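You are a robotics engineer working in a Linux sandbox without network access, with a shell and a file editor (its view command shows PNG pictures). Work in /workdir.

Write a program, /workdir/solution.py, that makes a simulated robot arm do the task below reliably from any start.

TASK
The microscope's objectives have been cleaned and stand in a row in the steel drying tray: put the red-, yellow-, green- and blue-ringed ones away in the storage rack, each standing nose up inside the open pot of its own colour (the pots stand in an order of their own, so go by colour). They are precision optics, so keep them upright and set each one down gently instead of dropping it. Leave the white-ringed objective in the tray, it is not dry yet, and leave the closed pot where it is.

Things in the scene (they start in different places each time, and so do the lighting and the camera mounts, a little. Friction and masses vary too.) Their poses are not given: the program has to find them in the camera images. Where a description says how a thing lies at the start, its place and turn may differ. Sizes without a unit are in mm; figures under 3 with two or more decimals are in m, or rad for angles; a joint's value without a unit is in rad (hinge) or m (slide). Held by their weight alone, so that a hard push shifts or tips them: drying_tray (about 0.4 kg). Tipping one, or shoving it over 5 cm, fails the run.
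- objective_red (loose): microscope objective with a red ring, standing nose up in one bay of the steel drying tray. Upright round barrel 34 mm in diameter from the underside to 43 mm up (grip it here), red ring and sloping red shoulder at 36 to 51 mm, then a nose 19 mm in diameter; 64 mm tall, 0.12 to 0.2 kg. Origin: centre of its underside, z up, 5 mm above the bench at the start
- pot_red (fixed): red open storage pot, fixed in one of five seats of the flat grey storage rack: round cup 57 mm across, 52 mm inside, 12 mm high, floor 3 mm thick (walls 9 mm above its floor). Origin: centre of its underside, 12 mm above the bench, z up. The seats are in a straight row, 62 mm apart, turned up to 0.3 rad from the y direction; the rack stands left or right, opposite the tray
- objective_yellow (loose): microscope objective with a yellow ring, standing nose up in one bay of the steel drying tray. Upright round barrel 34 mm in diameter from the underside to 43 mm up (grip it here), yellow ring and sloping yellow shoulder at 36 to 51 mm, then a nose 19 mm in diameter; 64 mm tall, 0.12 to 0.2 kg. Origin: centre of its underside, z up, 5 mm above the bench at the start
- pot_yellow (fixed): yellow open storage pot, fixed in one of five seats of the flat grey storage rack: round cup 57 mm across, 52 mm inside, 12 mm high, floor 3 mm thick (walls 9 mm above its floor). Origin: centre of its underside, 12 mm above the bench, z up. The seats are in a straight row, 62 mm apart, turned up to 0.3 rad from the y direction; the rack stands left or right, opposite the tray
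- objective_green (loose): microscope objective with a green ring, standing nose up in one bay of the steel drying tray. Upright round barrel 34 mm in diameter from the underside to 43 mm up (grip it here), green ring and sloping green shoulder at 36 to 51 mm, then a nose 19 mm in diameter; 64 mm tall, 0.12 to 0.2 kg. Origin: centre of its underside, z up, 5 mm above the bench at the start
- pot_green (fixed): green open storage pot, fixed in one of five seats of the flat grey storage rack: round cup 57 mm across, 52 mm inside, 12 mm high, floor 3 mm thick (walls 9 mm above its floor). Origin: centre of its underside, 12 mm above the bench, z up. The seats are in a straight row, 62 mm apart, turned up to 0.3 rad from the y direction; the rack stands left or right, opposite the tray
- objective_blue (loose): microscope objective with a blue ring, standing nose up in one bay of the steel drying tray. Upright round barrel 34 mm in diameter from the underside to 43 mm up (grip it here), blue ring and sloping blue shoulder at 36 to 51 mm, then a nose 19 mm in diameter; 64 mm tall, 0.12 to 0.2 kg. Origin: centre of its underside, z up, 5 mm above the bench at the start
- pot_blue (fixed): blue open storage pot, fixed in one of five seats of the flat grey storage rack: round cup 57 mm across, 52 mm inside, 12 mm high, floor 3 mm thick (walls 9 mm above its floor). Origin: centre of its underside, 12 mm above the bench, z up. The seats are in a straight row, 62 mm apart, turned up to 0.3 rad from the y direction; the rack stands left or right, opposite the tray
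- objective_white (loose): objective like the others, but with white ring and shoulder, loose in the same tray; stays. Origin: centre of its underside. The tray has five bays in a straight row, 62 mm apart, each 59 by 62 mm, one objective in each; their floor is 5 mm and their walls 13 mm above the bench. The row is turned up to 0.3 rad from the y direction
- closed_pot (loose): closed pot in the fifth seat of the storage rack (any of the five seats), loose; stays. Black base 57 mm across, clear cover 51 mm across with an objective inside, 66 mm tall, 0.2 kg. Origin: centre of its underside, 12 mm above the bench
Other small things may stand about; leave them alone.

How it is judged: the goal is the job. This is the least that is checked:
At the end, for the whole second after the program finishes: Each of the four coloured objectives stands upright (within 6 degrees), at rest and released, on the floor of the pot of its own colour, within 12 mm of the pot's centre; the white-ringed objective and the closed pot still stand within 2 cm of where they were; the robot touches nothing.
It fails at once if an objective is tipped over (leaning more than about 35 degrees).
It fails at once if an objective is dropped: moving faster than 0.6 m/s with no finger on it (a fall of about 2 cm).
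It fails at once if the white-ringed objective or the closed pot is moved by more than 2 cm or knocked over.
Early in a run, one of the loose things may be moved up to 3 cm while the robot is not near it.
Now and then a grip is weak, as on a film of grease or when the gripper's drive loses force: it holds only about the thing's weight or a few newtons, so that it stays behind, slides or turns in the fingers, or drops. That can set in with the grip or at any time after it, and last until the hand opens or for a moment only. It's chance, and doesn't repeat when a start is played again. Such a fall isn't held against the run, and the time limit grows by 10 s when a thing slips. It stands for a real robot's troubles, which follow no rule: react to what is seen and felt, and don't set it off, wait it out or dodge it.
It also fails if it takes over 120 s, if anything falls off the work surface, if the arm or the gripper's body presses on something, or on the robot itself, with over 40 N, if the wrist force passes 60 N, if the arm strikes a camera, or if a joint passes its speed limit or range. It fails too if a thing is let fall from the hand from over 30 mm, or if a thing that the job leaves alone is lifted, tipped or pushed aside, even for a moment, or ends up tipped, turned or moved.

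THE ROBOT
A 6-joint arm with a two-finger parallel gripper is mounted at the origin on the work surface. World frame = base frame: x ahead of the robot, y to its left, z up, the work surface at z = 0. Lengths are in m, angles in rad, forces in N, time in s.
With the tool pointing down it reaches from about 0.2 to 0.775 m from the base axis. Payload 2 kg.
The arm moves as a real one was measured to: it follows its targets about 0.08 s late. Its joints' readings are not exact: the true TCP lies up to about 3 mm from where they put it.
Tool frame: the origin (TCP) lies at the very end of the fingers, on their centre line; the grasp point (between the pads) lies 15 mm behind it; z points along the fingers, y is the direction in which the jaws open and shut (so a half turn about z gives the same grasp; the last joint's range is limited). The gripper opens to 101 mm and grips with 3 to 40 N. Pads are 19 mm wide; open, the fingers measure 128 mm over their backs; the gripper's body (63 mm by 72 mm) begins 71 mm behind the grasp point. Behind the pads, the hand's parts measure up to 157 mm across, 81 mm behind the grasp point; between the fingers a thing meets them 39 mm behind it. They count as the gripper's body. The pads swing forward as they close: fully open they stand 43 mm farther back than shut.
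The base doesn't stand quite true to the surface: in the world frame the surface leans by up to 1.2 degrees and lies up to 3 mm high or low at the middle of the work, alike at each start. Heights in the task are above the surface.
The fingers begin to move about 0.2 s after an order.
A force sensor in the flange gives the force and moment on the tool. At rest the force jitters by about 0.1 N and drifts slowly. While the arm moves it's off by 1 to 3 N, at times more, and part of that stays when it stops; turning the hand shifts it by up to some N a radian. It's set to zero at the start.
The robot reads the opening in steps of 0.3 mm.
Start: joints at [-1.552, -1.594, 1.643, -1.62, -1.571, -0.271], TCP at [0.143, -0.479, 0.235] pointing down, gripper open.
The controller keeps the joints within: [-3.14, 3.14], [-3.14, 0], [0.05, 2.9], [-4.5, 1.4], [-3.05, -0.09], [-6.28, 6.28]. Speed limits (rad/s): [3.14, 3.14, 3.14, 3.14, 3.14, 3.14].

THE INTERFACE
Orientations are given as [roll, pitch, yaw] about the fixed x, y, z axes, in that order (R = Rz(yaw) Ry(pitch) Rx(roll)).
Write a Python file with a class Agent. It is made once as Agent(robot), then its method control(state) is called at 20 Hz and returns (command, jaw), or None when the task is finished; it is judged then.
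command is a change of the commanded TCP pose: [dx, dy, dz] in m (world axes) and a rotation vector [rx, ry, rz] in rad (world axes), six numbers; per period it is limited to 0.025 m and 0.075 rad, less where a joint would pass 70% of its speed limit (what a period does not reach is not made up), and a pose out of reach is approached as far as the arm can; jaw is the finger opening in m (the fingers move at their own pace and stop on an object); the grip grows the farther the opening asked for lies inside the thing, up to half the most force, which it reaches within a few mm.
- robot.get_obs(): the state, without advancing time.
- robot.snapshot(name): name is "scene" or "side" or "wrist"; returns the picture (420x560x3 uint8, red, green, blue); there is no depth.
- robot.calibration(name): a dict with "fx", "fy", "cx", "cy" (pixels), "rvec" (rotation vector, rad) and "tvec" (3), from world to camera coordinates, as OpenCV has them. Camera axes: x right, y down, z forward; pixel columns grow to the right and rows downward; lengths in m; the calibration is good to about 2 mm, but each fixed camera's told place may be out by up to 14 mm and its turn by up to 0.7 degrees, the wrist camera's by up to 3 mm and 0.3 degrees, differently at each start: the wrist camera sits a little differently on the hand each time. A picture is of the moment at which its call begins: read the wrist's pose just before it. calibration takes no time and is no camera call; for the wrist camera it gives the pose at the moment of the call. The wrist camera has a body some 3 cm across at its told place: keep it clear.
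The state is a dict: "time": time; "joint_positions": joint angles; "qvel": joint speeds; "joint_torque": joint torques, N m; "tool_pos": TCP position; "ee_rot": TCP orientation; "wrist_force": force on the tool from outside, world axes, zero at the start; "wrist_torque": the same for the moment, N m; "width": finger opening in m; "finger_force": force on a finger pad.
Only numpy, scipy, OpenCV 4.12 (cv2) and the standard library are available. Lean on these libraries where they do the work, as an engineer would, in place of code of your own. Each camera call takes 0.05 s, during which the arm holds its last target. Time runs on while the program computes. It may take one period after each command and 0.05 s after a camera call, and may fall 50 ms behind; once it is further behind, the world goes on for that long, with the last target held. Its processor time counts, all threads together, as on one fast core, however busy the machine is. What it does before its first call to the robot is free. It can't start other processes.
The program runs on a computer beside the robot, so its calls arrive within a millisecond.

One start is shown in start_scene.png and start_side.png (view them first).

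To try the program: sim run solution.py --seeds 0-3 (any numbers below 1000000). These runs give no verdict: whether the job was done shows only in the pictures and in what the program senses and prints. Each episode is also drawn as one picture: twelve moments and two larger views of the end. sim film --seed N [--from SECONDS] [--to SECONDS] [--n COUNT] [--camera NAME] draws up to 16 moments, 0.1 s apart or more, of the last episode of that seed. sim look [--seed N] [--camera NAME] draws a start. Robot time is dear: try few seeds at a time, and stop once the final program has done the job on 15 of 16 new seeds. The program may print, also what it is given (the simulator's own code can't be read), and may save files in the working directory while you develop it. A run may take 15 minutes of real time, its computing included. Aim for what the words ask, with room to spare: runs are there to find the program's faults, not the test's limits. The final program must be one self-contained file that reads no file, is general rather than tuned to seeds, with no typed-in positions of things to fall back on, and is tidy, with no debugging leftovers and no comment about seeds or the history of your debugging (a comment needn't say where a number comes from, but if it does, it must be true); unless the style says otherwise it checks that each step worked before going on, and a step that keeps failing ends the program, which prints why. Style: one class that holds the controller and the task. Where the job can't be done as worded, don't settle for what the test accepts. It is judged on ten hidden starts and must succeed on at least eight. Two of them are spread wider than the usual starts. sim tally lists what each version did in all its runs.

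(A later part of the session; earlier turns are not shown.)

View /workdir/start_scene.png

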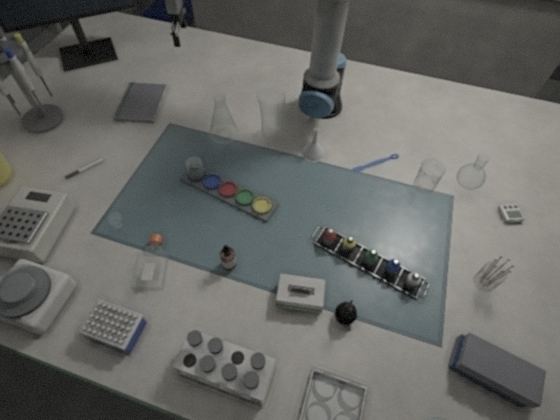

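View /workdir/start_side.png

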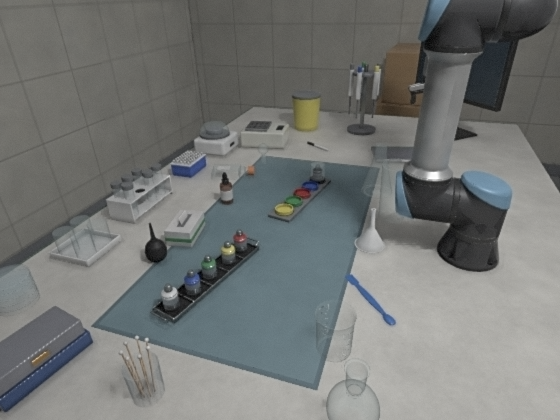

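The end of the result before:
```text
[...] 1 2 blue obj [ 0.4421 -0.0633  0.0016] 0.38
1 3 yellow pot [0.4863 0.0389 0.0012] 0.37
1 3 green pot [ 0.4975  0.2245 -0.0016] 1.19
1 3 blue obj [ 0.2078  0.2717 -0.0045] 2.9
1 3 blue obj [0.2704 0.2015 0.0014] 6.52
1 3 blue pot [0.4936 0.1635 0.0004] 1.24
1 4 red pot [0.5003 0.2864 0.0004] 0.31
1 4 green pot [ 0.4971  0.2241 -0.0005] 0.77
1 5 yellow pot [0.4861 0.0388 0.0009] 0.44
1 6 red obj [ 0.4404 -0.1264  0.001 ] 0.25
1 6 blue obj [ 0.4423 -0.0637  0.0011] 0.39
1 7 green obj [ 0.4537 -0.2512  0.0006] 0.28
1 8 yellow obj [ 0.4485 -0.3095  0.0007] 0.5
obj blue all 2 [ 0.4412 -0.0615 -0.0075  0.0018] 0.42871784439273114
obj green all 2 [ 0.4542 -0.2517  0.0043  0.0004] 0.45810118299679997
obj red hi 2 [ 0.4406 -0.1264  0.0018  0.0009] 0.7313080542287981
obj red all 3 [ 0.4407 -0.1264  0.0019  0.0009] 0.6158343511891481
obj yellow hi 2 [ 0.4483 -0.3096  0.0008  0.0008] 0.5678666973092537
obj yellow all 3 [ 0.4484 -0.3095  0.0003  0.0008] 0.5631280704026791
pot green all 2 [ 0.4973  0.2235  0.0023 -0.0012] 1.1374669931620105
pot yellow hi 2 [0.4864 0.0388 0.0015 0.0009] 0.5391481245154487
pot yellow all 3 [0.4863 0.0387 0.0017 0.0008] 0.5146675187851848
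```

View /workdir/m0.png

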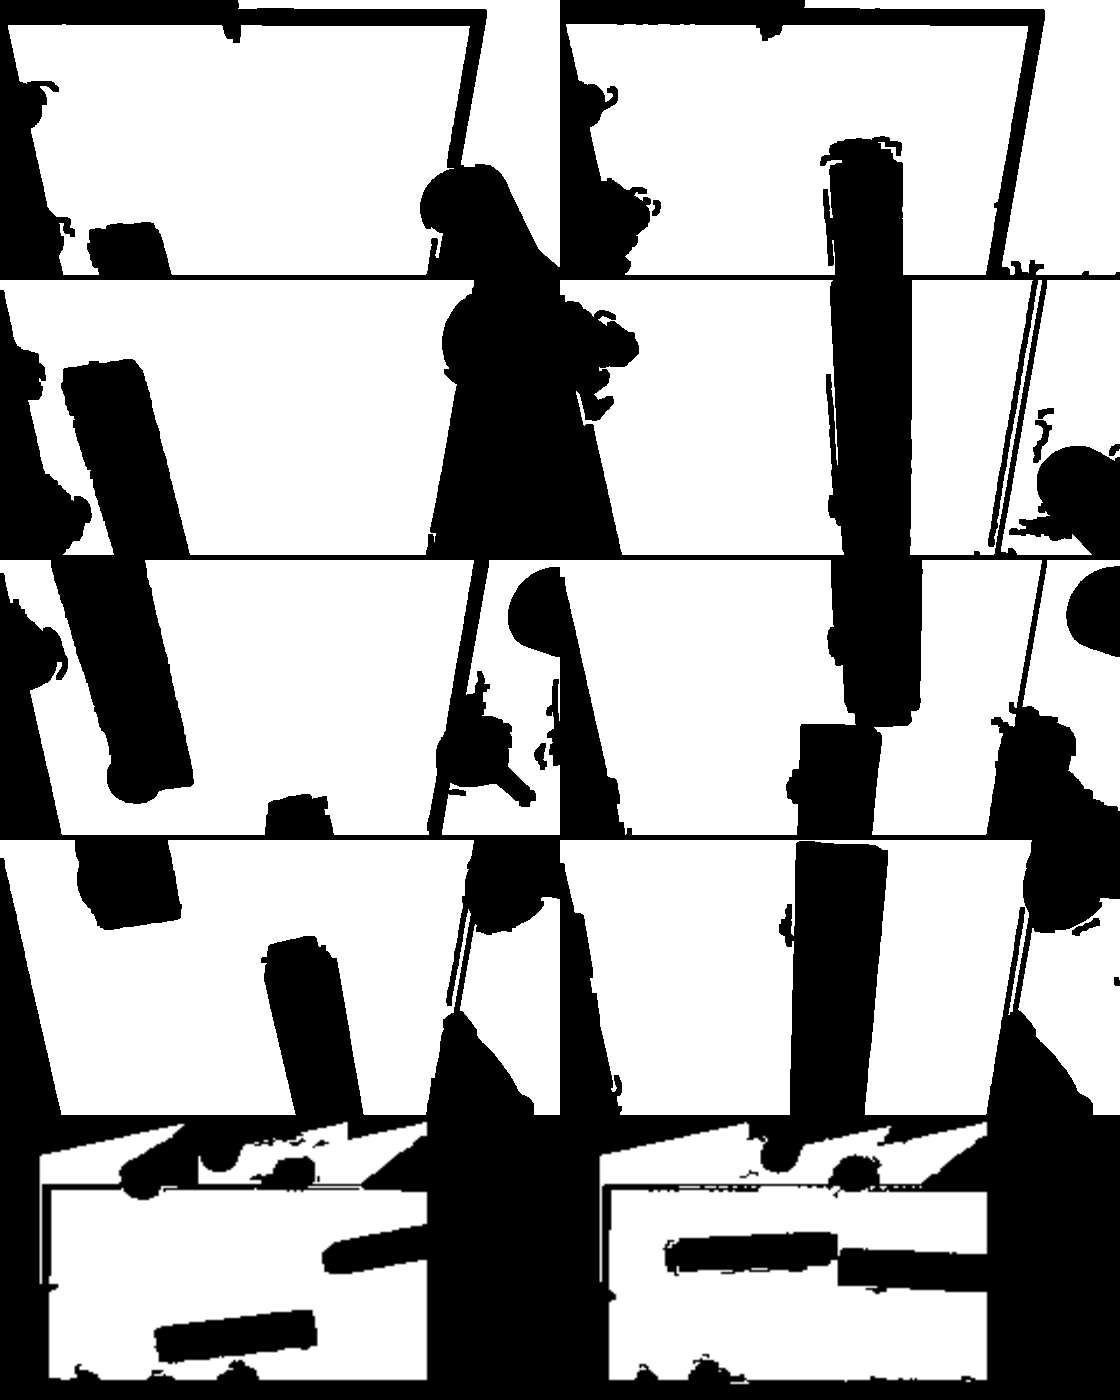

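```bash
cd /workdir; cat > solution.py <<'E'
"""Put the four coloured microscope objectives away, each in the pot of its colour.

The wrist camera surveys the bench once, then measures each objective and pot again from
close by. An objective is gripped across its row, carried low over bare bench, lowered until
the wrist feels the pot's floor, released, and checked in a last picture. If it slips on the
way, it is set down and gripped afresh.
"""
from types import SimpleNamespace

import cv2
import numpy as np
from scipy.optimize import least_squares
from scipy.spatial.transform import Rotation

PERIOD = 0.05
UP = np.array([0.0, 0.0, 1.0])
HUES = {"red": 0, "yellow": 26, "green": 65, "blue": 112}  # OpenCV hue, 0 to 180

# The coloured cylinder of each thing: radius and heights above the thing's underside, and
# the height of that underside above the bench.
RING = SimpleNamespace(name="objective", radius=0.017, low=0.036, high=0.043, base=0.005)
POT = SimpleNamespace(name="pot", radius=0.0285, low=0.0, high=0.012, base=0.012)
BARREL_WIDTH = 0.034
NOSE_RADIUS = 0.0095
NOSE_FOOT = 0.051
POT_FLOOR = 0.003
POT_WALL = 0.009

# Jaw openings.
JAW_OPEN = 0.101
JAW_APPROACH = 0.058
JAW_GRIP = 0.026
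JAW_RELEASE = 0.050

# Heights: of the TCP above the bench, of the TCP above a held objective's underside, and of
# that underside above the bench, over bare bench or over everything in the rows.
SURVEY_HEIGHT = 0.32
TRAVEL_HEIGHT = 0.13
GRIP_HEIGHT = 0.017
CARRY_LOW = 0.050
CARRY_HIGH = 0.100

# The survey runs along y through the middle of the arm's reach.
SURVEY_X = 0.51
SURVEY_YS = np.linspace(-0.45, 0.39, 8)
SURVEY_YAW = -np.pi / 2

# Map of the bare bench, indexed [y, x], and the room that a carried objective needs on it.
MAP_CORNER = np.array([0.2, -0.6])
MAP_CELL = 0.005
MAP_SHAPE = (240, 130)
LANE_ROOM = 0.045
LANE_OFFSETS = (0.095, 0.11, 0.125)
LANE_REACH = (0.30, 0.73)

TOUCH_FORCE = 3.5
BUMP_FORCE = 10.0
SLIP_LIMIT = 0.003
ATTEMPTS = 4

ANGLES = np.linspace(0, 2 * np.pi, 24, endpoint=False)
NORMALS = np.column_stack([np.cos(ANGLES), np.sin(ANGLES)])


class Agent:
    """The task is a generator that yields one arm command per control period."""

    def __init__(self, robot):
        self.robot = robot
        self.state = None
        self.target = None  # commanded TCP position; the tool always points down
        self.yaw = None
        self.jaw = JAW_OPEN
        self.camera_error = 0.0  # of the wrist camera's told place, along the jaw axis
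        self.bench = np.zeros(3)  # the surface's height, as weights of (x, y, 1)
        self.room = None  # map of the distance to the nearest thing on the bench
        self.objectives = {}  # by colour, centre of the underside
        self.pots = {}
        self.tray = self.rack = None
        self.held = None
        self.job = self.put_away_all()

    def control(self, state):
        self.state = state
        try:
            return next(self.job), self.jaw
        except StopIteration:
            print("Done: all four objectives stand in their pots.")
        except RuntimeError as reason:
            print(f"Stopped: {reason}.")
        return None

    # ------------------------------------------------------------------ the task

    def put_away_all(self):
        self.target = np.array(self.state["tool_pos"], float)
        self.yaw = float(self.state["ee_rot"][2])
        yield from self.survey()
        for colour in sorted(HUES, key=lambda name: -self.objectives[name][1]):
            yield from self.put_away(colour)

    def survey(self):
        """Find the pots, the objectives, the bench's slope and its bare parts."""
        yield from self.glide(np.r_[self.target[:2], SURVEY_HEIGHT], 0.3)
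        views = []
        for y in SURVEY_YS:
            yield from self.move([SURVEY_X, y, SURVEY_HEIGHT], 0.4, SURVEY_YAW)
            views.append(self.look())
        self.calibrate_camera(views)
        surface = []
        for shape, found in ((POT, self.pots), (RING, self.objectives)):
            for colour in HUES:
                sights = self.best_group(
                    [s for view in views for s in self.sights(view, colour, shape)])
                if not sights:
                    raise RuntimeError(f"the {colour} {shape.name} is nowhere to be seen")
                found[colour] = self.triangulate(sights, shape)
                surface.append(found[colour] - shape.base * UP)
        self.fit_bench(np.array(surface))
        for pot in self.pots.values():
            pot[2] = self.bench_height(pot) + POT.base
        self.tray = self.fit_row(self.objectives, RING)
        self.rack = self.fit_row(self.pots, POT)
        self.map_room(views)

    def put_away(self, colour):
        for _ in range(ATTEMPTS):
            trouble = (yield from self.approach(colour)) or (yield from self.grip(colour))
            if not trouble:
                trouble = yield from self.carry(colour)
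                yield from self.release(colour)
                if self.distance(self.objectives[colour], self.pots[colour]) < POT.radius:
                    trouble = yield from self.inspect_pot(colour)
            if not trouble:
                print(f"The {colour} objective stands in its pot.")
                return
            print(f"The {colour} objective {trouble}.")
        raise RuntimeError(f"after {ATTEMPTS} attempts the {colour} objective {trouble}")

    # Each of the following steps returns None if it worked, or else what went wrong.

    def approach(self, colour):
        """Measure the objective from two sides and end up above it."""
        self.jaw = JAW_APPROACH
        spot = self.objectives[colour]
        yaw = self.grip_yaw(spot)
        aside = np.array([0.1 if spot[0] < SURVEY_X else -0.1, 0, 0])
        yield from self.move(self.over(spot + aside, TRAVEL_HEIGHT), 0.4, yaw)
        first = self.nearest(self.sights(self.look(), colour, RING), spot, 0.06)
        if first:
            yield from self.move(self.over(first.place, TRAVEL_HEIGHT), 0.3)
            second = self.nearest(self.sights(self.look(), colour, RING), first.place, 0.01)
            if second:
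                self.objectives[colour] = self.triangulate([first, second], RING)
                return None
        yield from self.search(colour)
        return "was not seen standing where it was expected"

    def search(self, colour):
        """Look for a lost objective from higher up."""
        spot = self.objectives[colour]
        place = self.over([min(spot[0], SURVEY_X + 0.05), spot[1] - 0.03], 0.25)
        yield from self.glide(self.over(self.target, 0.2), 0.3)
        yield from self.move(place, 0.3, SURVEY_YAW)
        sight = self.nearest(self.sights(self.look(), colour, RING), spot, 0.3)
        if sight:
            self.objectives[colour] = sight.place

    def grip(self, colour):
        spot = self.objectives[colour]
        yield from self.glide(spot + 0.085 * UP, 0.2, self.grip_yaw(spot))
        yield from self.settle()
        if (yield from self.glide(spot + GRIP_HEIGHT * UP, 0.08, stop=self.feeler(BUMP_FORCE))):
            yield from self.rise()
            return "could not be reached: the fingers met something"
        yield from self.settle()
        yield from self.set_jaw(JAW_GRIP)
        self.held = self.describe_grip(colour)
        if self.held is None:
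            yield from self.release(colour)
            self.objectives[colour] = spot
            return "was not gripped properly"
        return None

    def carry(self, colour):
        """Take the held objective to its pot. If it slips, set it down at the next safe place."""
        start = self.objectives[colour]
        lane, height = self.plan_lane(start, self.pots[colour])
        height += GRIP_HEIGHT

        yield from self.glide(self.over(start, height), 0.08, stop=self.slip_watch(2))
        if self.slipped():
            yield from self.set_down(start[2])
            return "slipped as it was lifted"

        # Between a row and the lane there is no level place, so only a fall stops the move.
        yield from self.glide(self.over(lane[0], height), 0.18, stop=self.dropped)
        for point in lane[1:]:
            if not self.slipped():
                yield from self.glide(self.over(point, height), 0.25,
                                      self.rack.yaw if point is lane[-1] else None,
                                      stop=self.slip_watch(5))
        if self.slipped() and (self.dropped() or self.room_at(self.target) > BARREL_WIDTH):
            yield from self.set_down(self.bench_height(self.target))
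            return "slipped on the way"

        for _ in range(2):
            yield from self.move(self.over(lane[-1], height), 0.18, self.rack.yaw)
            pot = self.measure_pot(colour)
            yield from self.glide(self.over(pot, height), 0.18, stop=self.dropped)
            if (yield from self.set_down(pot[2] + POT_FLOOR)):
                return None
            yield from self.glide(self.over(pot, height), 0.08)
        yield from self.glide(self.over(lane[-1], height), 0.18)
        yield from self.set_down(self.bench_height(self.target))
        return "did not go down into its pot"

    def set_down(self, floor):
        """Lower the held objective onto a floor; False if it lands on something higher."""
        yield from self.settle()
        self.slipped()
        if self.dropped():
            return True
        x, y, _ = self.target
        touchdown = floor + GRIP_HEIGHT + self.held.sag
        if self.target[2] > touchdown + POT_WALL + 0.005:
            yield from self.glide([x, y, touchdown + POT_WALL + 0.005], 0.08,
                                  stop=self.feeler(BUMP_FORCE))
            yield from self.settle()
        touched = self.feeler(TOUCH_FORCE)
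        while not touched():
            gap = self.target[2] - touchdown
            if gap < -0.006 or self.dropped():
                return True
            yield self.command(self.target - UP * PERIOD * (0.02 if gap > 0.005 else 0.007))
        height = self.state["tool_pos"][2]
        yield self.command(np.array([x, y, height]))
        return height - touchdown < POT_WALL - 0.003

    def release(self, colour):
        self.objectives[colour] = self.over(self.target, 0.0)
        self.held = None
        yield from self.set_jaw(JAW_RELEASE)
        yield from self.rise()

    def inspect_pot(self, colour):
        """Check from above that the objective's nose stands over the middle of its pot."""
        pot = self.pots[colour]
        for ahead in (0.05, 0.06):
            back = -ahead * np.array([np.cos(self.yaw), np.sin(self.yaw), 0])
            yield from self.move(self.over(pot + back, TRAVEL_HEIGHT), 0.3)
            nose = self.find_nose(self.look(), colour, pot + (POT_FLOOR + NOSE_FOOT) * UP)
            if nose is not None and self.distance(nose, pot) < 0.011:
                return None
        return "was not seen standing in its pot"

    # ------------------------------------------------------------------ motion and touch

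    def command(self, position, turn=0.0):
        step = np.r_[position - self.target, 0.0, 0.0, turn]
        self.target = position
        self.yaw += turn
        return step

    def glide(self, goal, speed, yaw=None, stop=None):
        """Move in a straight line with soft ramps; True if stop() ended the move early."""
        shift = np.asarray(goal, float) - self.target
        turn = 0.0 if yaw is None else yaw - self.yaw
        duration = max(np.linalg.norm(shift) / speed, abs(turn) / 0.8)
        shares = np.convolve(np.ones(int(duration / PERIOD) + 1), np.hanning(9)[1:-1])
        for share in shares / shares.sum():
            if stop and stop():
                return True
            yield self.command(self.target + share * shift, share * turn)
        return False

    def settle(self):
        """Wait until the arm stands still at its target."""
        for _ in range(20):
            yield np.zeros(6)
            error = np.linalg.norm(self.state["tool_pos"] - self.target)
            if error < 0.001 and np.abs(self.state["qvel"]).max() < 0.015:
                return
        # The arm did not get there (at the end of its reach): go on from where it is.
        self.target = np.array(self.state["tool_pos"], float)

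    def move(self, goal, speed, yaw=None):
        yield from self.glide(goal, speed, yaw)
        yield from self.settle()

    def rise(self):
        yield from self.glide(self.over(self.target, TRAVEL_HEIGHT), 0.2)

    def set_jaw(self, opening):
        """Order an opening and wait until the fingers have stopped."""
        self.jaw = opening
        widths = []
        while len(widths) < 40 and (len(widths) < 8 or np.ptp(widths[-3:]) > 0.0004):
            yield np.zeros(6)
            widths.append(self.state["width"])

    def feeler(self, limit):
        """A test for whether the upward force on the tool has grown by limit since now."""
        before = self.state["wrist_force"][2]
        return lambda: self.state["wrist_force"][2] - before > limit

    def describe_grip(self, colour):
        """Record how the freshly gripped objective looks in the hand; None if it is not there."""
        if abs(self.state["width"] - BARREL_WIDTH) > 0.004:
            return None
        view = self.look()
        ring = self.state["tool_pos"] + (RING.high - GRIP_HEIGHT) * UP
        u, v = self.project(view, ring).astype(int)
        window = np.s_[v - 75:v + 75, u - 60:u + 60]
        mask = self.colour_mask(view.hsv[window], colour)
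        contours, _ = cv2.findContours(mask, cv2.RETR_EXTERNAL, cv2.CHAIN_APPROX_SIMPLE)
        if mask.sum() < 1000:
            return None
        left, top, width, height = cv2.boundingRect(max(contours, key=cv2.contourArea))
        pixels_per_metre = (self.project(view, ring - 0.001 * UP) - self.project(view, ring))[1] * 1e3
        return SimpleNamespace(
            colour=colour, window=window, corner=(left, top), scale=pixels_per_metre, sag=0.0,
            pattern=mask[top:top + height, left:left + width], force=self.state["finger_force"])

    def dropped(self):
        return self.state["width"] < BARREL_WIDTH - 0.004

    def slipped(self):
        """Whether the objective has moved in the fingers, or their force has faded."""
        held = self.held
        if self.dropped():
            return True
        mask = self.colour_mask(self.look().hsv[held.window], held.colour)
        match = cv2.matchTemplate(mask, held.pattern, cv2.TM_CCOEFF_NORMED)
        _, score, _, (_, top) = cv2.minMaxLoc(match)
        held.sag = (top - held.corner[1]) / held.scale
        return (abs(held.sag) > SLIP_LIMIT or score < 0.5
                or self.state["finger_force"] < 0.4 * held.force)

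    def slip_watch(self, periods):
        """A test for a slip that takes a picture only once in so many periods."""
        calls = 0

        def test():
            nonlocal calls
            calls += 1
            return self.slipped() if calls % periods == 0 else self.dropped()
        return test

    # ------------------------------------------------------------------ the bench's layout

    @staticmethod
    def distance(a, b):
        return np.hypot(a[0] - b[0], a[1] - b[1])

    def bench_height(self, point):
        return self.bench @ [point[0], point[1], 1.0]

    def over(self, point, height):
        return np.array([point[0], point[1], self.bench_height(point) + height])

    def fit_bench(self, points):
        """Fit a plane, kept level in a direction in which the points say little."""
        terms = np.column_stack([points[:, :2], np.ones(len(points))])
        self.bench = least_squares(lambda p: np.r_[terms @ p - points[:, 2], 0.05 * p[:2]],
                                   np.zeros(3), loss="soft_l1", f_scale=0.001).x

    @staticmethod
    def fit_row(things, shape):
        """A row's middle, its directions, and the tool yaw that puts the jaws across it."""
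        points = np.array(list(things.values()))[:, :2]
        middle = points.mean(axis=0)
        along = np.linalg.svd(points - middle)[2][0]
        along *= -np.sign(along[1])
        across = np.array([-along[1], along[0]])
        if np.abs((points - middle) @ across).max() > 0.035:
            raise RuntimeError(f"the things taken for {shape.name}s do not stand in a row")
        return SimpleNamespace(middle=middle, along=along, across=across,
                               yaw=np.arctan2(along[1], along[0]))

    def row_at(self, point):
        for row in (self.tray, self.rack):
            offset = point[:2] - row.middle
            if abs(offset @ row.across) < 0.035 and abs(offset @ row.along) < 0.18:
                return row
        return None

    def grip_yaw(self, spot):
        """Across the row, or for an objective on the open bench wherever the fingers have room."""
        row = self.row_at(spot)
        if row:
            return row.yaw
        yaws = SURVEY_YAW + np.array([0, 1, -1, 2, -2, 3, -3]) * np.pi / 7
        fingers = 0.04 * np.column_stack([-np.sin(yaws), np.cos(yaws)])
        room = np.minimum(self.room_at(spot[:2] + fingers), self.room_at(spot[:2] - fingers))
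        return yaws[np.argmax(np.minimum(room, 0.02))]

    def map_room(self, views):
        """Bare bench is whatever shows as a large patch without edges in some view."""
        bare = np.zeros(MAP_SHAPE, np.uint8)
        for view in views:
            edges = cv2.Canny(cv2.GaussianBlur(view.image, (0, 0), 1.5), 10, 20, L2gradient=True)
            edges = cv2.dilate(edges, np.ones((5, 5), np.uint8))
            edges[view.finger_row:] = 255
            _, labels, stats, _ = cv2.connectedComponentsWithStats(255 - edges, connectivity=4)
            large = stats[:, cv2.CC_STAT_AREA] > 10000
            large[0] = False
            cell_to_ray = np.column_stack([[MAP_CELL, 0, 0], [0, MAP_CELL, 0],
                                           np.r_[MAP_CORNER, 0] - view.centre])
            bare |= cv2.warpPerspective(
                large[labels].astype(np.uint8), view.matrix @ cell_to_ray, MAP_SHAPE[::-1],
                flags=cv2.WARP_INVERSE_MAP | cv2.INTER_NEAREST)
        self.room = MAP_CELL * cv2.distanceTransform(bare, cv2.DIST_L2, 5)

    def room_at(self, points):
        cells = np.rint((points[..., :2] - MAP_CORNER) / MAP_CELL).astype(int)
        cells = np.clip(cells, 0, np.array(MAP_SHAPE[::-1]) - 1)
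        return self.room[cells[..., 1], cells[..., 0]]

    def is_open(self, points):
        radius = np.linalg.norm(points, axis=-1)
        return (self.room_at(points) >= LANE_ROOM) & (radius > LANE_REACH[0]) & (radius < LANE_REACH[1])

    def lane_ends(self, spot):
        """The open places that an objective can reach from spot with one short step."""
        if self.is_open(spot[:2]):
            return [spot[:2]]
        row = self.row_at(spot)
        if row:
            sides = [row.across, -row.across]
        else:
            sides = [NORMALS[np.argmax(self.room_at(spot[:2] + 0.05 * NORMALS))]]
        steps = [[spot[:2] + offset * side for offset in LANE_OFFSETS] for side in sides]
        return [point for side in steps for point in list(filter(self.is_open, side))[:1]]

    def plan_lane(self, start, pot):
        """The shortest way over bare bench with at most one bend, and the height to carry at."""
        bends = np.mgrid[0.3:0.76:0.02, -0.4:0.41:0.02].reshape(2, -1).T
        shares = np.linspace(0, 1, 50)[:, None, None]

        def lengths(origin, goals):
            clear = self.is_open(origin + shares * (goals - origin)).all(axis=0)
            return np.where(clear, np.linalg.norm(goals - origin, axis=1), np.inf)

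        lanes = []
        for first in self.lane_ends(start):
            for last in self.lane_ends(pot):
                bent = lengths(first, bends) + lengths(last, bends)
                lanes.append((lengths(first, last[None])[0], [first, last]))
                lanes.append((bent.min() + 0.1, [first, bends[bent.argmin()], last]))
        length, lane = min(lanes, key=lambda entry: entry[0], default=(np.inf, None))
        if np.isfinite(length):
            return lane, CARRY_LOW
        side = self.rack.across * np.sign(SURVEY_X - pot[0])
        return [start[:2], pot[:2] + LANE_OFFSETS[0] * side], CARRY_HIGH

    # ------------------------------------------------------------------ vision

    def look(self):
        """A wrist picture with its projection: pixel ~ matrix @ (point - centre)."""
        state = self.robot.get_obs()
        told = self.robot.calibration("wrist")
        image = self.robot.snapshot("wrist")
        rotation = Rotation.from_rotvec(told["rvec"]).as_matrix()
        tool = Rotation.from_euler("xyz", state["ee_rot"]).as_matrix()
        lens = np.array([[told["fx"], 0, told["cx"]], [0, told["fy"], told["cy"]], [0, 0, 1]])
        return SimpleNamespace(
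            image=image, hsv=cv2.cvtColor(cv2.GaussianBlur(image, (0, 0), 0.8), cv2.COLOR_RGB2HSV),
            matrix=lens @ rotation, tcp=state["tool_pos"], tool=tool,
            centre=-rotation.T @ told["tvec"] - self.camera_error * tool[:, 1],
            finger_row=272 if state["width"] > 0.1 else 225)

    @staticmethod
    def project(view, point):
        pixel = view.matrix @ (point - view.centre)
        return pixel[:2] / pixel[2]

    @staticmethod
    def rays(view, pixels):
        """The rays through pixels, as their horizontal run per unit of descent."""
        rays = np.column_stack([pixels, np.ones(len(pixels))]) @ np.linalg.inv(view.matrix).T
        return rays[:, :2] / -rays[:, 2:]

    def calibrate_camera(self, views):
        """Correct the camera's told place so that the open fingers lie evenly about the TCP."""
        # The fingers are what stays dark in every picture.
        brightest = np.max([view.hsv[..., 2] for view in views], axis=0)
        view = views[-1]
        tips = view.tcp - 0.043 * view.tool[:, 2]
        corners = []
        for side in (-1, 1):
            u, v = self.project(view, tips + side * 0.058 * view.tool[:, 1]).astype(int)
            left, top = u - 42, v - 35
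            _, dark = cv2.threshold(brightest[top:v + 15, left:u + 42], 0, 1,
                                    cv2.THRESH_BINARY_INV | cv2.THRESH_OTSU)
            row = np.argmax(dark.sum(axis=1) > 10) + 4
            columns = np.flatnonzero(dark[min(row, len(dark) - 1)])
            if len(columns):
                corners.append([left + (columns[0] if side < 0 else columns[-1]), top + row])
        seen = view.centre[:2] + self.rays(view, np.reshape(corners, (-1, 2))) * (view.centre[2] - tips[2])
        error = (seen.mean(axis=0) - tips[:2]) @ view.tool[:2, 1] if len(corners) == 2 else np.inf
        if abs(error) > 0.006:
            print("The fingertips were not found; the camera's told place is used as it is.")
            return
        self.camera_error = error
        for view in views:
            view.centre = view.centre - error * view.tool[:, 1]

    @staticmethod
    def colour_mask(hsv, colour):
        hue_error = np.abs((hsv[..., 0].astype(np.int16) - HUES[colour] + 90) % 180 - 90)
        return ((hue_error <= 8) & (hsv[..., 1] > 60) & (hsv[..., 2] > 35)).astype(np.uint8)

    @staticmethod
    def outline_error(sight, shape, place, margin):
        """How far a blob's outline lies outside that of the shape at place, in each direction."""
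        depth = sight.centre[2] - place[2] - shape.high
        top = NORMALS @ (place[:2] - sight.centre[:2]) + shape.radius + margin
        bottom = top * depth / (depth + shape.high - shape.low)
        return sight.extent * depth - np.maximum(top, bottom)

    def sights(self, view, colour, shape):
        """The blobs of a colour that have the shape's outline, with the place each suggests."""
        mask = self.colour_mask(view.hsv, colour)
        mask = cv2.morphologyEx(mask, cv2.MORPH_CLOSE, np.ones((3, 3), np.uint8))
        found = []
        for contour in cv2.findContours(mask, cv2.RETR_EXTERNAL, cv2.CHAIN_APPROX_SIMPLE)[0]:
            hull = cv2.convexHull(contour)[:, 0]
            if (cv2.contourArea(hull) < 300 or hull.min() == 0
                    or hull[:, 0].max() == mask.shape[1] - 1 or hull[:, 1].max() > view.finger_row + 45):
                continue
            rays = self.rays(view, hull)
            sight = SimpleNamespace(centre=view.centre, extent=(rays @ NORMALS.T).max(axis=0))
            guess = view.centre[:2] + rays.mean(axis=0) * (view.centre[2] - shape.base - shape.high)
            z = self.bench_height(guess) + shape.base
            fit = least_squares(lambda p: self.outline_error(sight, shape, np.r_[p[:2], z], p[2]),
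                                np.r_[guess, 0], loss="soft_l1", f_scale=0.0005, ftol=1e-3, gtol=None)
            sight.place = np.r_[fit.x[:2], z]
            sight.misfit = np.sqrt(np.mean(fit.fun ** 2))
            if abs(fit.x[2]) < 0.003 and sight.misfit < 0.0016:
                found.append(sight)
        return found

    def nearest(self, sights, place, limit):
        near = [sight for sight in sights if self.distance(sight.place, place) < limit]
        return min(near, key=lambda sight: self.distance(sight.place, place), default=None)

    def best_group(self, sights):
        """The sights that agree on one place, preferring many and well-fitting ones."""
        groups = [[s for s in sights if self.distance(s.place, seed.place) < 0.008] for seed in sights]
        return max(groups, key=lambda group: sum(1 / (s.misfit + 0.0003) for s in group), default=[])

    def triangulate(self, sights, shape):
        """The place that fits all sights; their assumed height counts only where they say little."""
        guess = np.mean([sight.place for sight in sights], axis=0)

        def errors(p):
            outlines = [self.outline_error(sight, shape, p[:3], p[3]) for sight in sights]
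            return np.concatenate(outlines + [[0.1 * (p[2] - guess[2])]])
        return least_squares(errors, np.r_[guess, 0], loss="soft_l1", f_scale=0.0005,
                             ftol=1e-5, gtol=None).x[:3]

    def measure_pot(self, colour):
        """Refine the pot's place from close by, if it shows well enough."""
        sight = self.nearest(self.sights(self.look(), colour, POT), self.pots[colour], 0.008)
        if sight and sight.misfit < 0.001:
            self.pots[colour] = sight.place
        return self.pots[colour]

    def find_nose(self, view, colour, expected):
        """The place of a grey nose amid a coloured shoulder near the expected one, or None."""
        pixel = self.project(view, expected)
        scale = np.linalg.norm(self.project(view, expected + 0.001 * view.tool[:, 1]) - pixel) * 1e3
        size = int(RING.radius * scale)
        radius = np.hypot(*np.mgrid[-size:size + 1, -size:size + 1]) / scale
        nose = radius < NOSE_RADIUS - 0.001
        shoulder = (radius > NOSE_RADIUS + 0.001) & (radius < RING.radius - 0.002)
        score = cv2.filter2D(self.colour_mask(view.hsv, colour), cv2.CV_32F,
                             shoulder / shoulder.sum() - nose / nose.sum())
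        near = cv2.circle(np.zeros(score.shape, np.uint8), tuple(map(int, pixel)),
                          int(POT.radius * scale), 1, cv2.FILLED)
        _, best, _, peak = cv2.minMaxLoc(score, near)
        if best < 0.45:
            return None
        return view.centre[:2] + self.rays(view, [peak])[0] * (view.centre[2] - expected[2])
E
cat > dbg_tail.py <<'E'

import pickle, os, time as _t
_Base=Agent
class Agent(_Base):
    def __init__(s,r):
        super().__init__(r); s.log=[]; s.pics=[]; s.sl=[]; np.set_printoptions(precision=4,suppress=True)
        s.id=len([f for f in os.listdir('/workdir/data') if f.startswith('run')])
    def where(s):
        g=s.job; n=[]
        while g is not None and hasattr(g,'gi_code'): n.append(g.gi_code.co_name); g=g.gi_yieldfrom
        return '/'.join(n[2:] or n[1:])
    def control(s,st):
        try: r=super().control(st)
        except Exception:
            s.dump(); raise
        s.log.append((st,s.target.copy(),s.where()))
        if r is None: s.dump()
        return r
    def dump(s):
        fn=f'/workdir/data/run_{_t.time_ns()//10**6%10**8}_{os.getpid()}.pkl'
        print(fn)
        pickle.dump(dict(log=s.log,pics=s.pics,sl=s.sl,room=s.room,pots=s.pots,bench=s.bench,cam=s.camera_error),open(fn,'wb'))
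    def look(s):
        import sys
        v=super().look(); s.pics.append((s.state['time'],sys._getframe(1).f_code.co_name,{k:x for k,x in vars(v).items() if k!='hsv'})); return v
    def fit_bench(s,p):
        super().fit_bench(p); print('cam %.1f bench'%(s.camera_error*1e3),s.bench,'res',np.round([(q[2]-s.bench_height(q))*1e3 for q in p],1))
    def describe_grip(s,c):
        h=super().describe_grip(c); o=s.objectives[c]
        print('t%.1f'%s.state['time'],c,o,'dz %.1f'%((o[2]-s.bench_height(o)-.005)*1e3),'w %.1f f %.1f'%(s.state['width']*1e3,s.state['finger_force']),h and (h.corner,h.pattern.shape)); return h
    def slipped(s):
        r=super().slipped(); s.sl.append((s.state['time'],s.held.sag,r))
        if r: print('   SLIP t%.2f sag %.1f w %.1f f %.1f'%(s.state['time'],s.held.sag*1e3,s.state['width']*1e3,s.state['finger_force']))
        return r
    def plan_lane(s,a,b):
        l,h=super().plan_lane(a,b)
        if len(l)>2 or h>CARRY_LOW: print('   lane',l,h)
        return l,h
    def measure_pot(s,c):
        a=s.pots[c].copy(); b=super().measure_pot(c); s.msg='   pot shift %s'%np.round((b-a)[:2]*1e3,1); return b
    def set_down(s,f):
        r=yield from super().set_down(f)
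        s.msg=getattr(s,'msg','')+' down %s err %.1f sag %.1f'%(r,(s.target[2]-f-GRIP_HEIGHT)*1e3,s.held.sag*1e3); return r
    def find_nose(s,v,c,e):
        n=super().find_nose(v,c,e); print(getattr(s,'msg',''),'nose',None if n is None else np.round((n-e[:2])*1e3,1)); s.msg=''; return n
E
cat solution.py dbg_tail.py > dbg.py; time sim run dbg.py --seeds 0
```

```text
seed 0: stopped at 69.08 s: the program stopped with an error, or used up its computing time (69.08 s, 0.17 s of it while the program computed)
  peaks (forces smoothed over 0.04 s; joint_speed as a share of its limit): {'wrist_N': 5.49, 'joint_speed': 0.38}
  printed:
    Traceback (most recent call last):
      File "/workdir/dbg.py", line 602, in control
        if r is None: s.dump()
                      ~~~~~~^^
      File "/workdir/dbg.py", line 607, in dump
        pickle.dump(dict(log=s.log,pics=s.pics,sl=s.sl,room=s.room,pots=s.pots,bench=s.bench,cam=s.camera_error),open(fn,'wb'))
        ~~~~~~~~~~~^^^^^^^^^^^^^^^^^^^^^^^^^^^^^^^^^^^^^^^^^^^^^^^^^^^^^^^^^^^^^^^^^^^^^^^^^^^^^^^^^^^^^^^^^^^^^^^^^^^^^^^^^^^^
    OSError: [Errno 27] File too large
    cam 2.5 bench [ 0.0141  0.0106 -0.0066] res [ 0.7 -1.  -0.4  1.2  0.1 -0.2  0.5 -0.8]
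    t12.2 green [0.413  0.3333 0.0083] dz 0.6 w 33.2 f 17.4 ((15, 25), (79, 94))
       lane [array([0.413 , 0.3333]), array([ 0.5546, -0.0472])] 0.1
       pot shift [-0.8 -0. ] down True err 2.0 sag -0.0 nose [ 0.5 -0.1]
    The green objective stands in its pot.
    t27.2 yellow [0.4317 0.271  0.0039] dz -3.4 w 33.2 f 17.4 ((11, 26), (87, 100))
       lane [array([0.3398, 0.247 ]), array([ 0.48, -0.26]), array([ 0.5804, -0.2305])] 0.05
       pot shift [-1.3 -0.3] down True err -1.0 sag -0.0 nose [ 0.2 -0.6]
    The yellow objective stands in its pot.
    t43.6 red [0.4382 0.214  0.003 ] dz -3.8 w 33.2 f 17.5 ((1, 26), (87, 109))
       lane [array([0.3463, 0.1899]), array([0.38, 0.08]), array([ 0.5715, -0.1701])] 0.05
       pot shift [-1.   0.2] down True err -1.9 sag -0.0 nose [ 0.9 -1.6]
    The red objective stands in its pot.
    t58.9 blue [0.4625 0.1562 0.0044] dz -2.2 w 33.2 f 17.6 ((14, 26), (85, 96))
       lane [array([0.3706, 0.1322]), array([0.38, 0.08]), array([ 0.5627, -0.1085])] 0.05
       pot shift [-0.6 -0. ] down True err -0.8 sag -0.0 nose [ 0.7 -0.6]
    The blue objective stands in its pot.
    Done: all four objectives stand in their pots.
    /workdir/data/run_14336236_3546.pkl
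seed 0 drawn, picture: /workdir/pics/film_5_0.png
1 run

real	1m18.704s
user	0m0.018s
sys	0m0.014s
```

View /workdir/pics/film_5_0.png

```bash
cd /workdir; ls -la data; rm data/run_*; python3 - <<'E'
s=open('dbg_tail.py').read()
s=s.replace("pics=s.pics,","pics=[(t,n,dict(v,image=cv2.imencode('.jpg',v['image'][...,::-1],[1,95 if n!='slipped' else 80])[1])) for t,n,v in s.pics],")
open('dbg_tail.py','w').write(s)
E
cat solution.py dbg_tail.py > dbg.py; time sim run dbg.py --seeds 1-3
```

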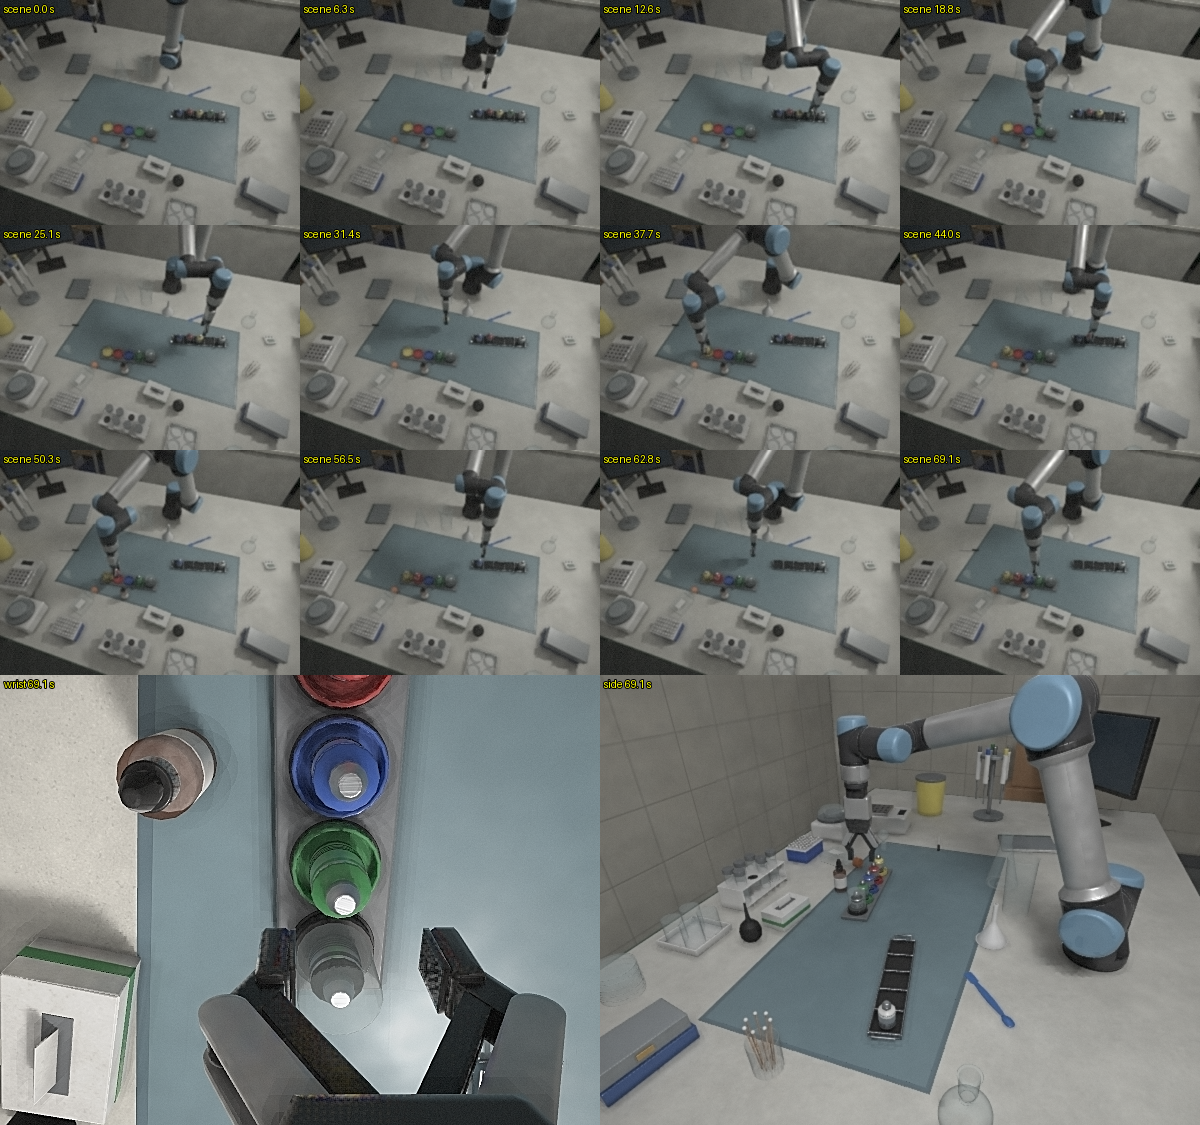

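```text
total 86248
drwxr-xr-x 2 agent agent     4096 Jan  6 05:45 .
drwxr-xr-x 4 agent agent     4096 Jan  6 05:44 ..
-rw-r--r-- 1 agent agent 67108864 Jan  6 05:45 run_14336236_3546.pkl
-rw-r--r-- 1 agent agent  2118238 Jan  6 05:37 start_0.pkl
-rw-r--r-- 1 agent agent  2118238 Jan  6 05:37 start_1.pkl
-rw-r--r-- 1 agent agent  8476064 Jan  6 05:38 sv_0.pkl
-rw-r--r-- 1 agent agent  8476064 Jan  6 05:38 sv_1.pkl
seed 1: ran (71.8 s, 0.35 s of it while the program computed)
  peaks (forces smoothed over 0.04 s; joint_speed as a share of its limit): {'wrist_N': 7.37, 'joint_speed': 0.33}
  printed:
    cam -0.6 bench [ 0.0212  0.0003 -0.0081] res [-1.7  1.7  0.1  1.8  0.   0.9 -1.2 -2.1]
    t12.9 blue [ 0.4413 -0.063   0.0029] dz -3.3 w 33.2 f 17.4 ((15, 26), (85, 94))
       lane [array([ 0.3464, -0.0672]), array([ 0.34, -0.04]), array([0.3837, 0.1679])] 0.05
       pot shift [-2.7 -0.1] down True err -2.1 sag -0.0 nose [-0.1 -0.3]
    The blue objective stands in its pot.
    t27.7 red [ 0.4397 -0.1254  0.0022] dz -4.0 w 33.2 f 17.5 ((15, 25), (88, 94))
       lane [array([ 0.5496, -0.1205]), array([0.6 , 0.06]), array([0.5947, 0.2807])] 0.05
       pot shift [ 1.1 -0.2] down True err -1.8 sag -0.0 nose [ 0.4 -1.4]
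    The red objective stands in its pot.
    t43.7 green [ 0.4528 -0.2504  0.0022] dz -4.2 w 33.2 f 17.7 ((16, 25), (82, 92))
       lane [array([ 0.5477, -0.2462]), array([0.6 , 0.08]), array([0.5921, 0.2179])] 0.05
       pot shift [0.9 0.5] down True err -1.9 sag -0.0 nose [-0.1 -1.9]
    The green objective stands in its pot.
    t59.9 yellow [ 0.4472 -0.3082  0.0015] dz -4.8 w 33.2 f 18.1 ((15, 25), (87, 94))
       pot shift [0. 0.] down True err -3.5 sag -0.0 nose [-0.1 -1.3]
    The yellow objective stands in its pot.
    Done: all four objectives stand in their pots.
    /workdir/data/run_14426232_9473.pkl
seed 2: ran (71.34 s, 0.34 s of it while the program computed)
  peaks (forces smoothed over 0.04 s; joint_speed as a share of its limit): {'wrist_N': 7.83, 'joint_speed': 0.33}
  printed:
    cam 1.9 bench [-0.0167  0.0106  0.0062] res [ 0.   4.3 -2.  -0.8 -0.7  0.8  0.8 -0.2]
    t12.2 red [0.497  0.3054 0.0063] dz 0.1 w 33.2 f 18.2 ((15, 25), (84, 95))
       lane [array([0.5885, 0.2798]), array([ 0.54, -0.12]), array([ 0.492 , -0.3234])] 0.05
       pot shift [ 1.5 -0.3] down True err 0.6 sag -0.0 nose [-0.   0.3]
    The red objective stands in its pot.
    t28.4 yellow [0.4771 0.2511 0.0051] dz -0.8 w 33.2 f 18.0 ((12, 25), (87, 99))
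       lane [array([0.5686, 0.2255]), array([ 0.52, -0.24]), array([ 0.46  , -0.4435])] 0.05
       pot shift [0.5 0.6] down True err 0.1 sag -0.0 nose [-0.5  0.4]
    The yellow objective stands in its pot.
    t45.2 blue [0.4453 0.1262 0.005 ] dz -0.1 w 33.2 f 17.5 ((15, 25), (83, 95))
       lane [array([0.5368, 0.1006]), array([ 0.54, -0.04]), array([ 0.5245, -0.2043])] 0.05
       pot shift [1.6 0.1] down True err 1.4 sag -0.0 nose [-0.7 -0.1]
    The blue objective stands in its pot.
    t59.4 green [0.4295 0.0679 0.0048] dz -0.0 w 33.2 f 17.5 ((16, 25), (80, 93))
       lane [array([0.5354, 0.0382]), array([ 0.54, -0.14]), array([ 0.4746, -0.3833])] 0.05
       pot shift [ 2.3 -0. ] down True err 1.7 sag -0.0 nose [-0.5  0.4]
    The green objective stands in its pot.
    Done: all four objectives stand in their pots.
    /workdir/data/run_14446241_9474.pkl
seed 3: ran (75.2 s, 0.35 s of it while the program computed)
  peaks (forces smoothed over 0.04 s; joint_speed as a share of its limit): {'wrist_N': 7.27, 'joint_speed': 0.4}
  printed:
    cam 1.8 bench [ 0.0124 -0.0014 -0.0048] res [ 0.4 -0.8  1.5 -0.9 -0.   1.4  0.  -0.9]
    t13.0 green [ 0.4577 -0.0736  0.0028] dz -3.2 w 33.2 f 17.5 ((16, 27), (84, 92))
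       pot shift [0.  0.3] down True err -0.7 sag -0.0 nose [ 0.6 -1. ]
    The green objective stands in its pot.
    t27.3 blue [ 0.4798 -0.1339  0.0035] dz -2.8 w 33.2 f 17.5 ((16, 25), (87, 93))
       pot shift [ 0.1 -0.1] down True err 3.6 sag 2.9 nose [-0.4 -0.3]
    The blue objective stands in its pot.
    t42.2 yellow [ 0.4915 -0.1906  0.0034] dz -3.1 w 33.2 f 17.6 ((2, 24), (89, 107))
       pot shift [ 0.6 -0.7] down True err -1.1 sag -0.7 nose [-0.1 -1.9]
    The yellow objective stands in its pot.
    t56.6 red [ 0.5218 -0.3136  0.006 ] dz -1.1 w 33.2 f 18.0 ((15, 25), (85, 93))
       SLIP t56.73 sag -0.0 w 33.5 f 7.1
       SLIP t56.73 sag -0.0 w 33.5 f 7.1
       SLIP t56.88 sag -0.0 w 33.5 f 6.4
    The red objective slipped as it was lifted.
    t63.2 red [ 0.5224 -0.3133  0.0057] dz -1.4 w 33.2 f 18.0 ((15, 25), (85, 93))
       pot shift [-0.3  0.7] down True err 3.5 sag -0.0 nose [0.2 0.1]
    The red objective stands in its pot.
    Done: all four objectives stand in their pots.
    /workdir/data/run_14438636_9476.pkl
seed 1 drawn, picture: /workdir/pics/film_8_1.png
seed 2 drawn, picture: /workdir/pics/film_8_2.png
seed 3 drawn, picture: /workdir/pics/film_8_3.png
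3 run

real	1m45.115s
user	0m0.025s
sys	0m0.008s
```

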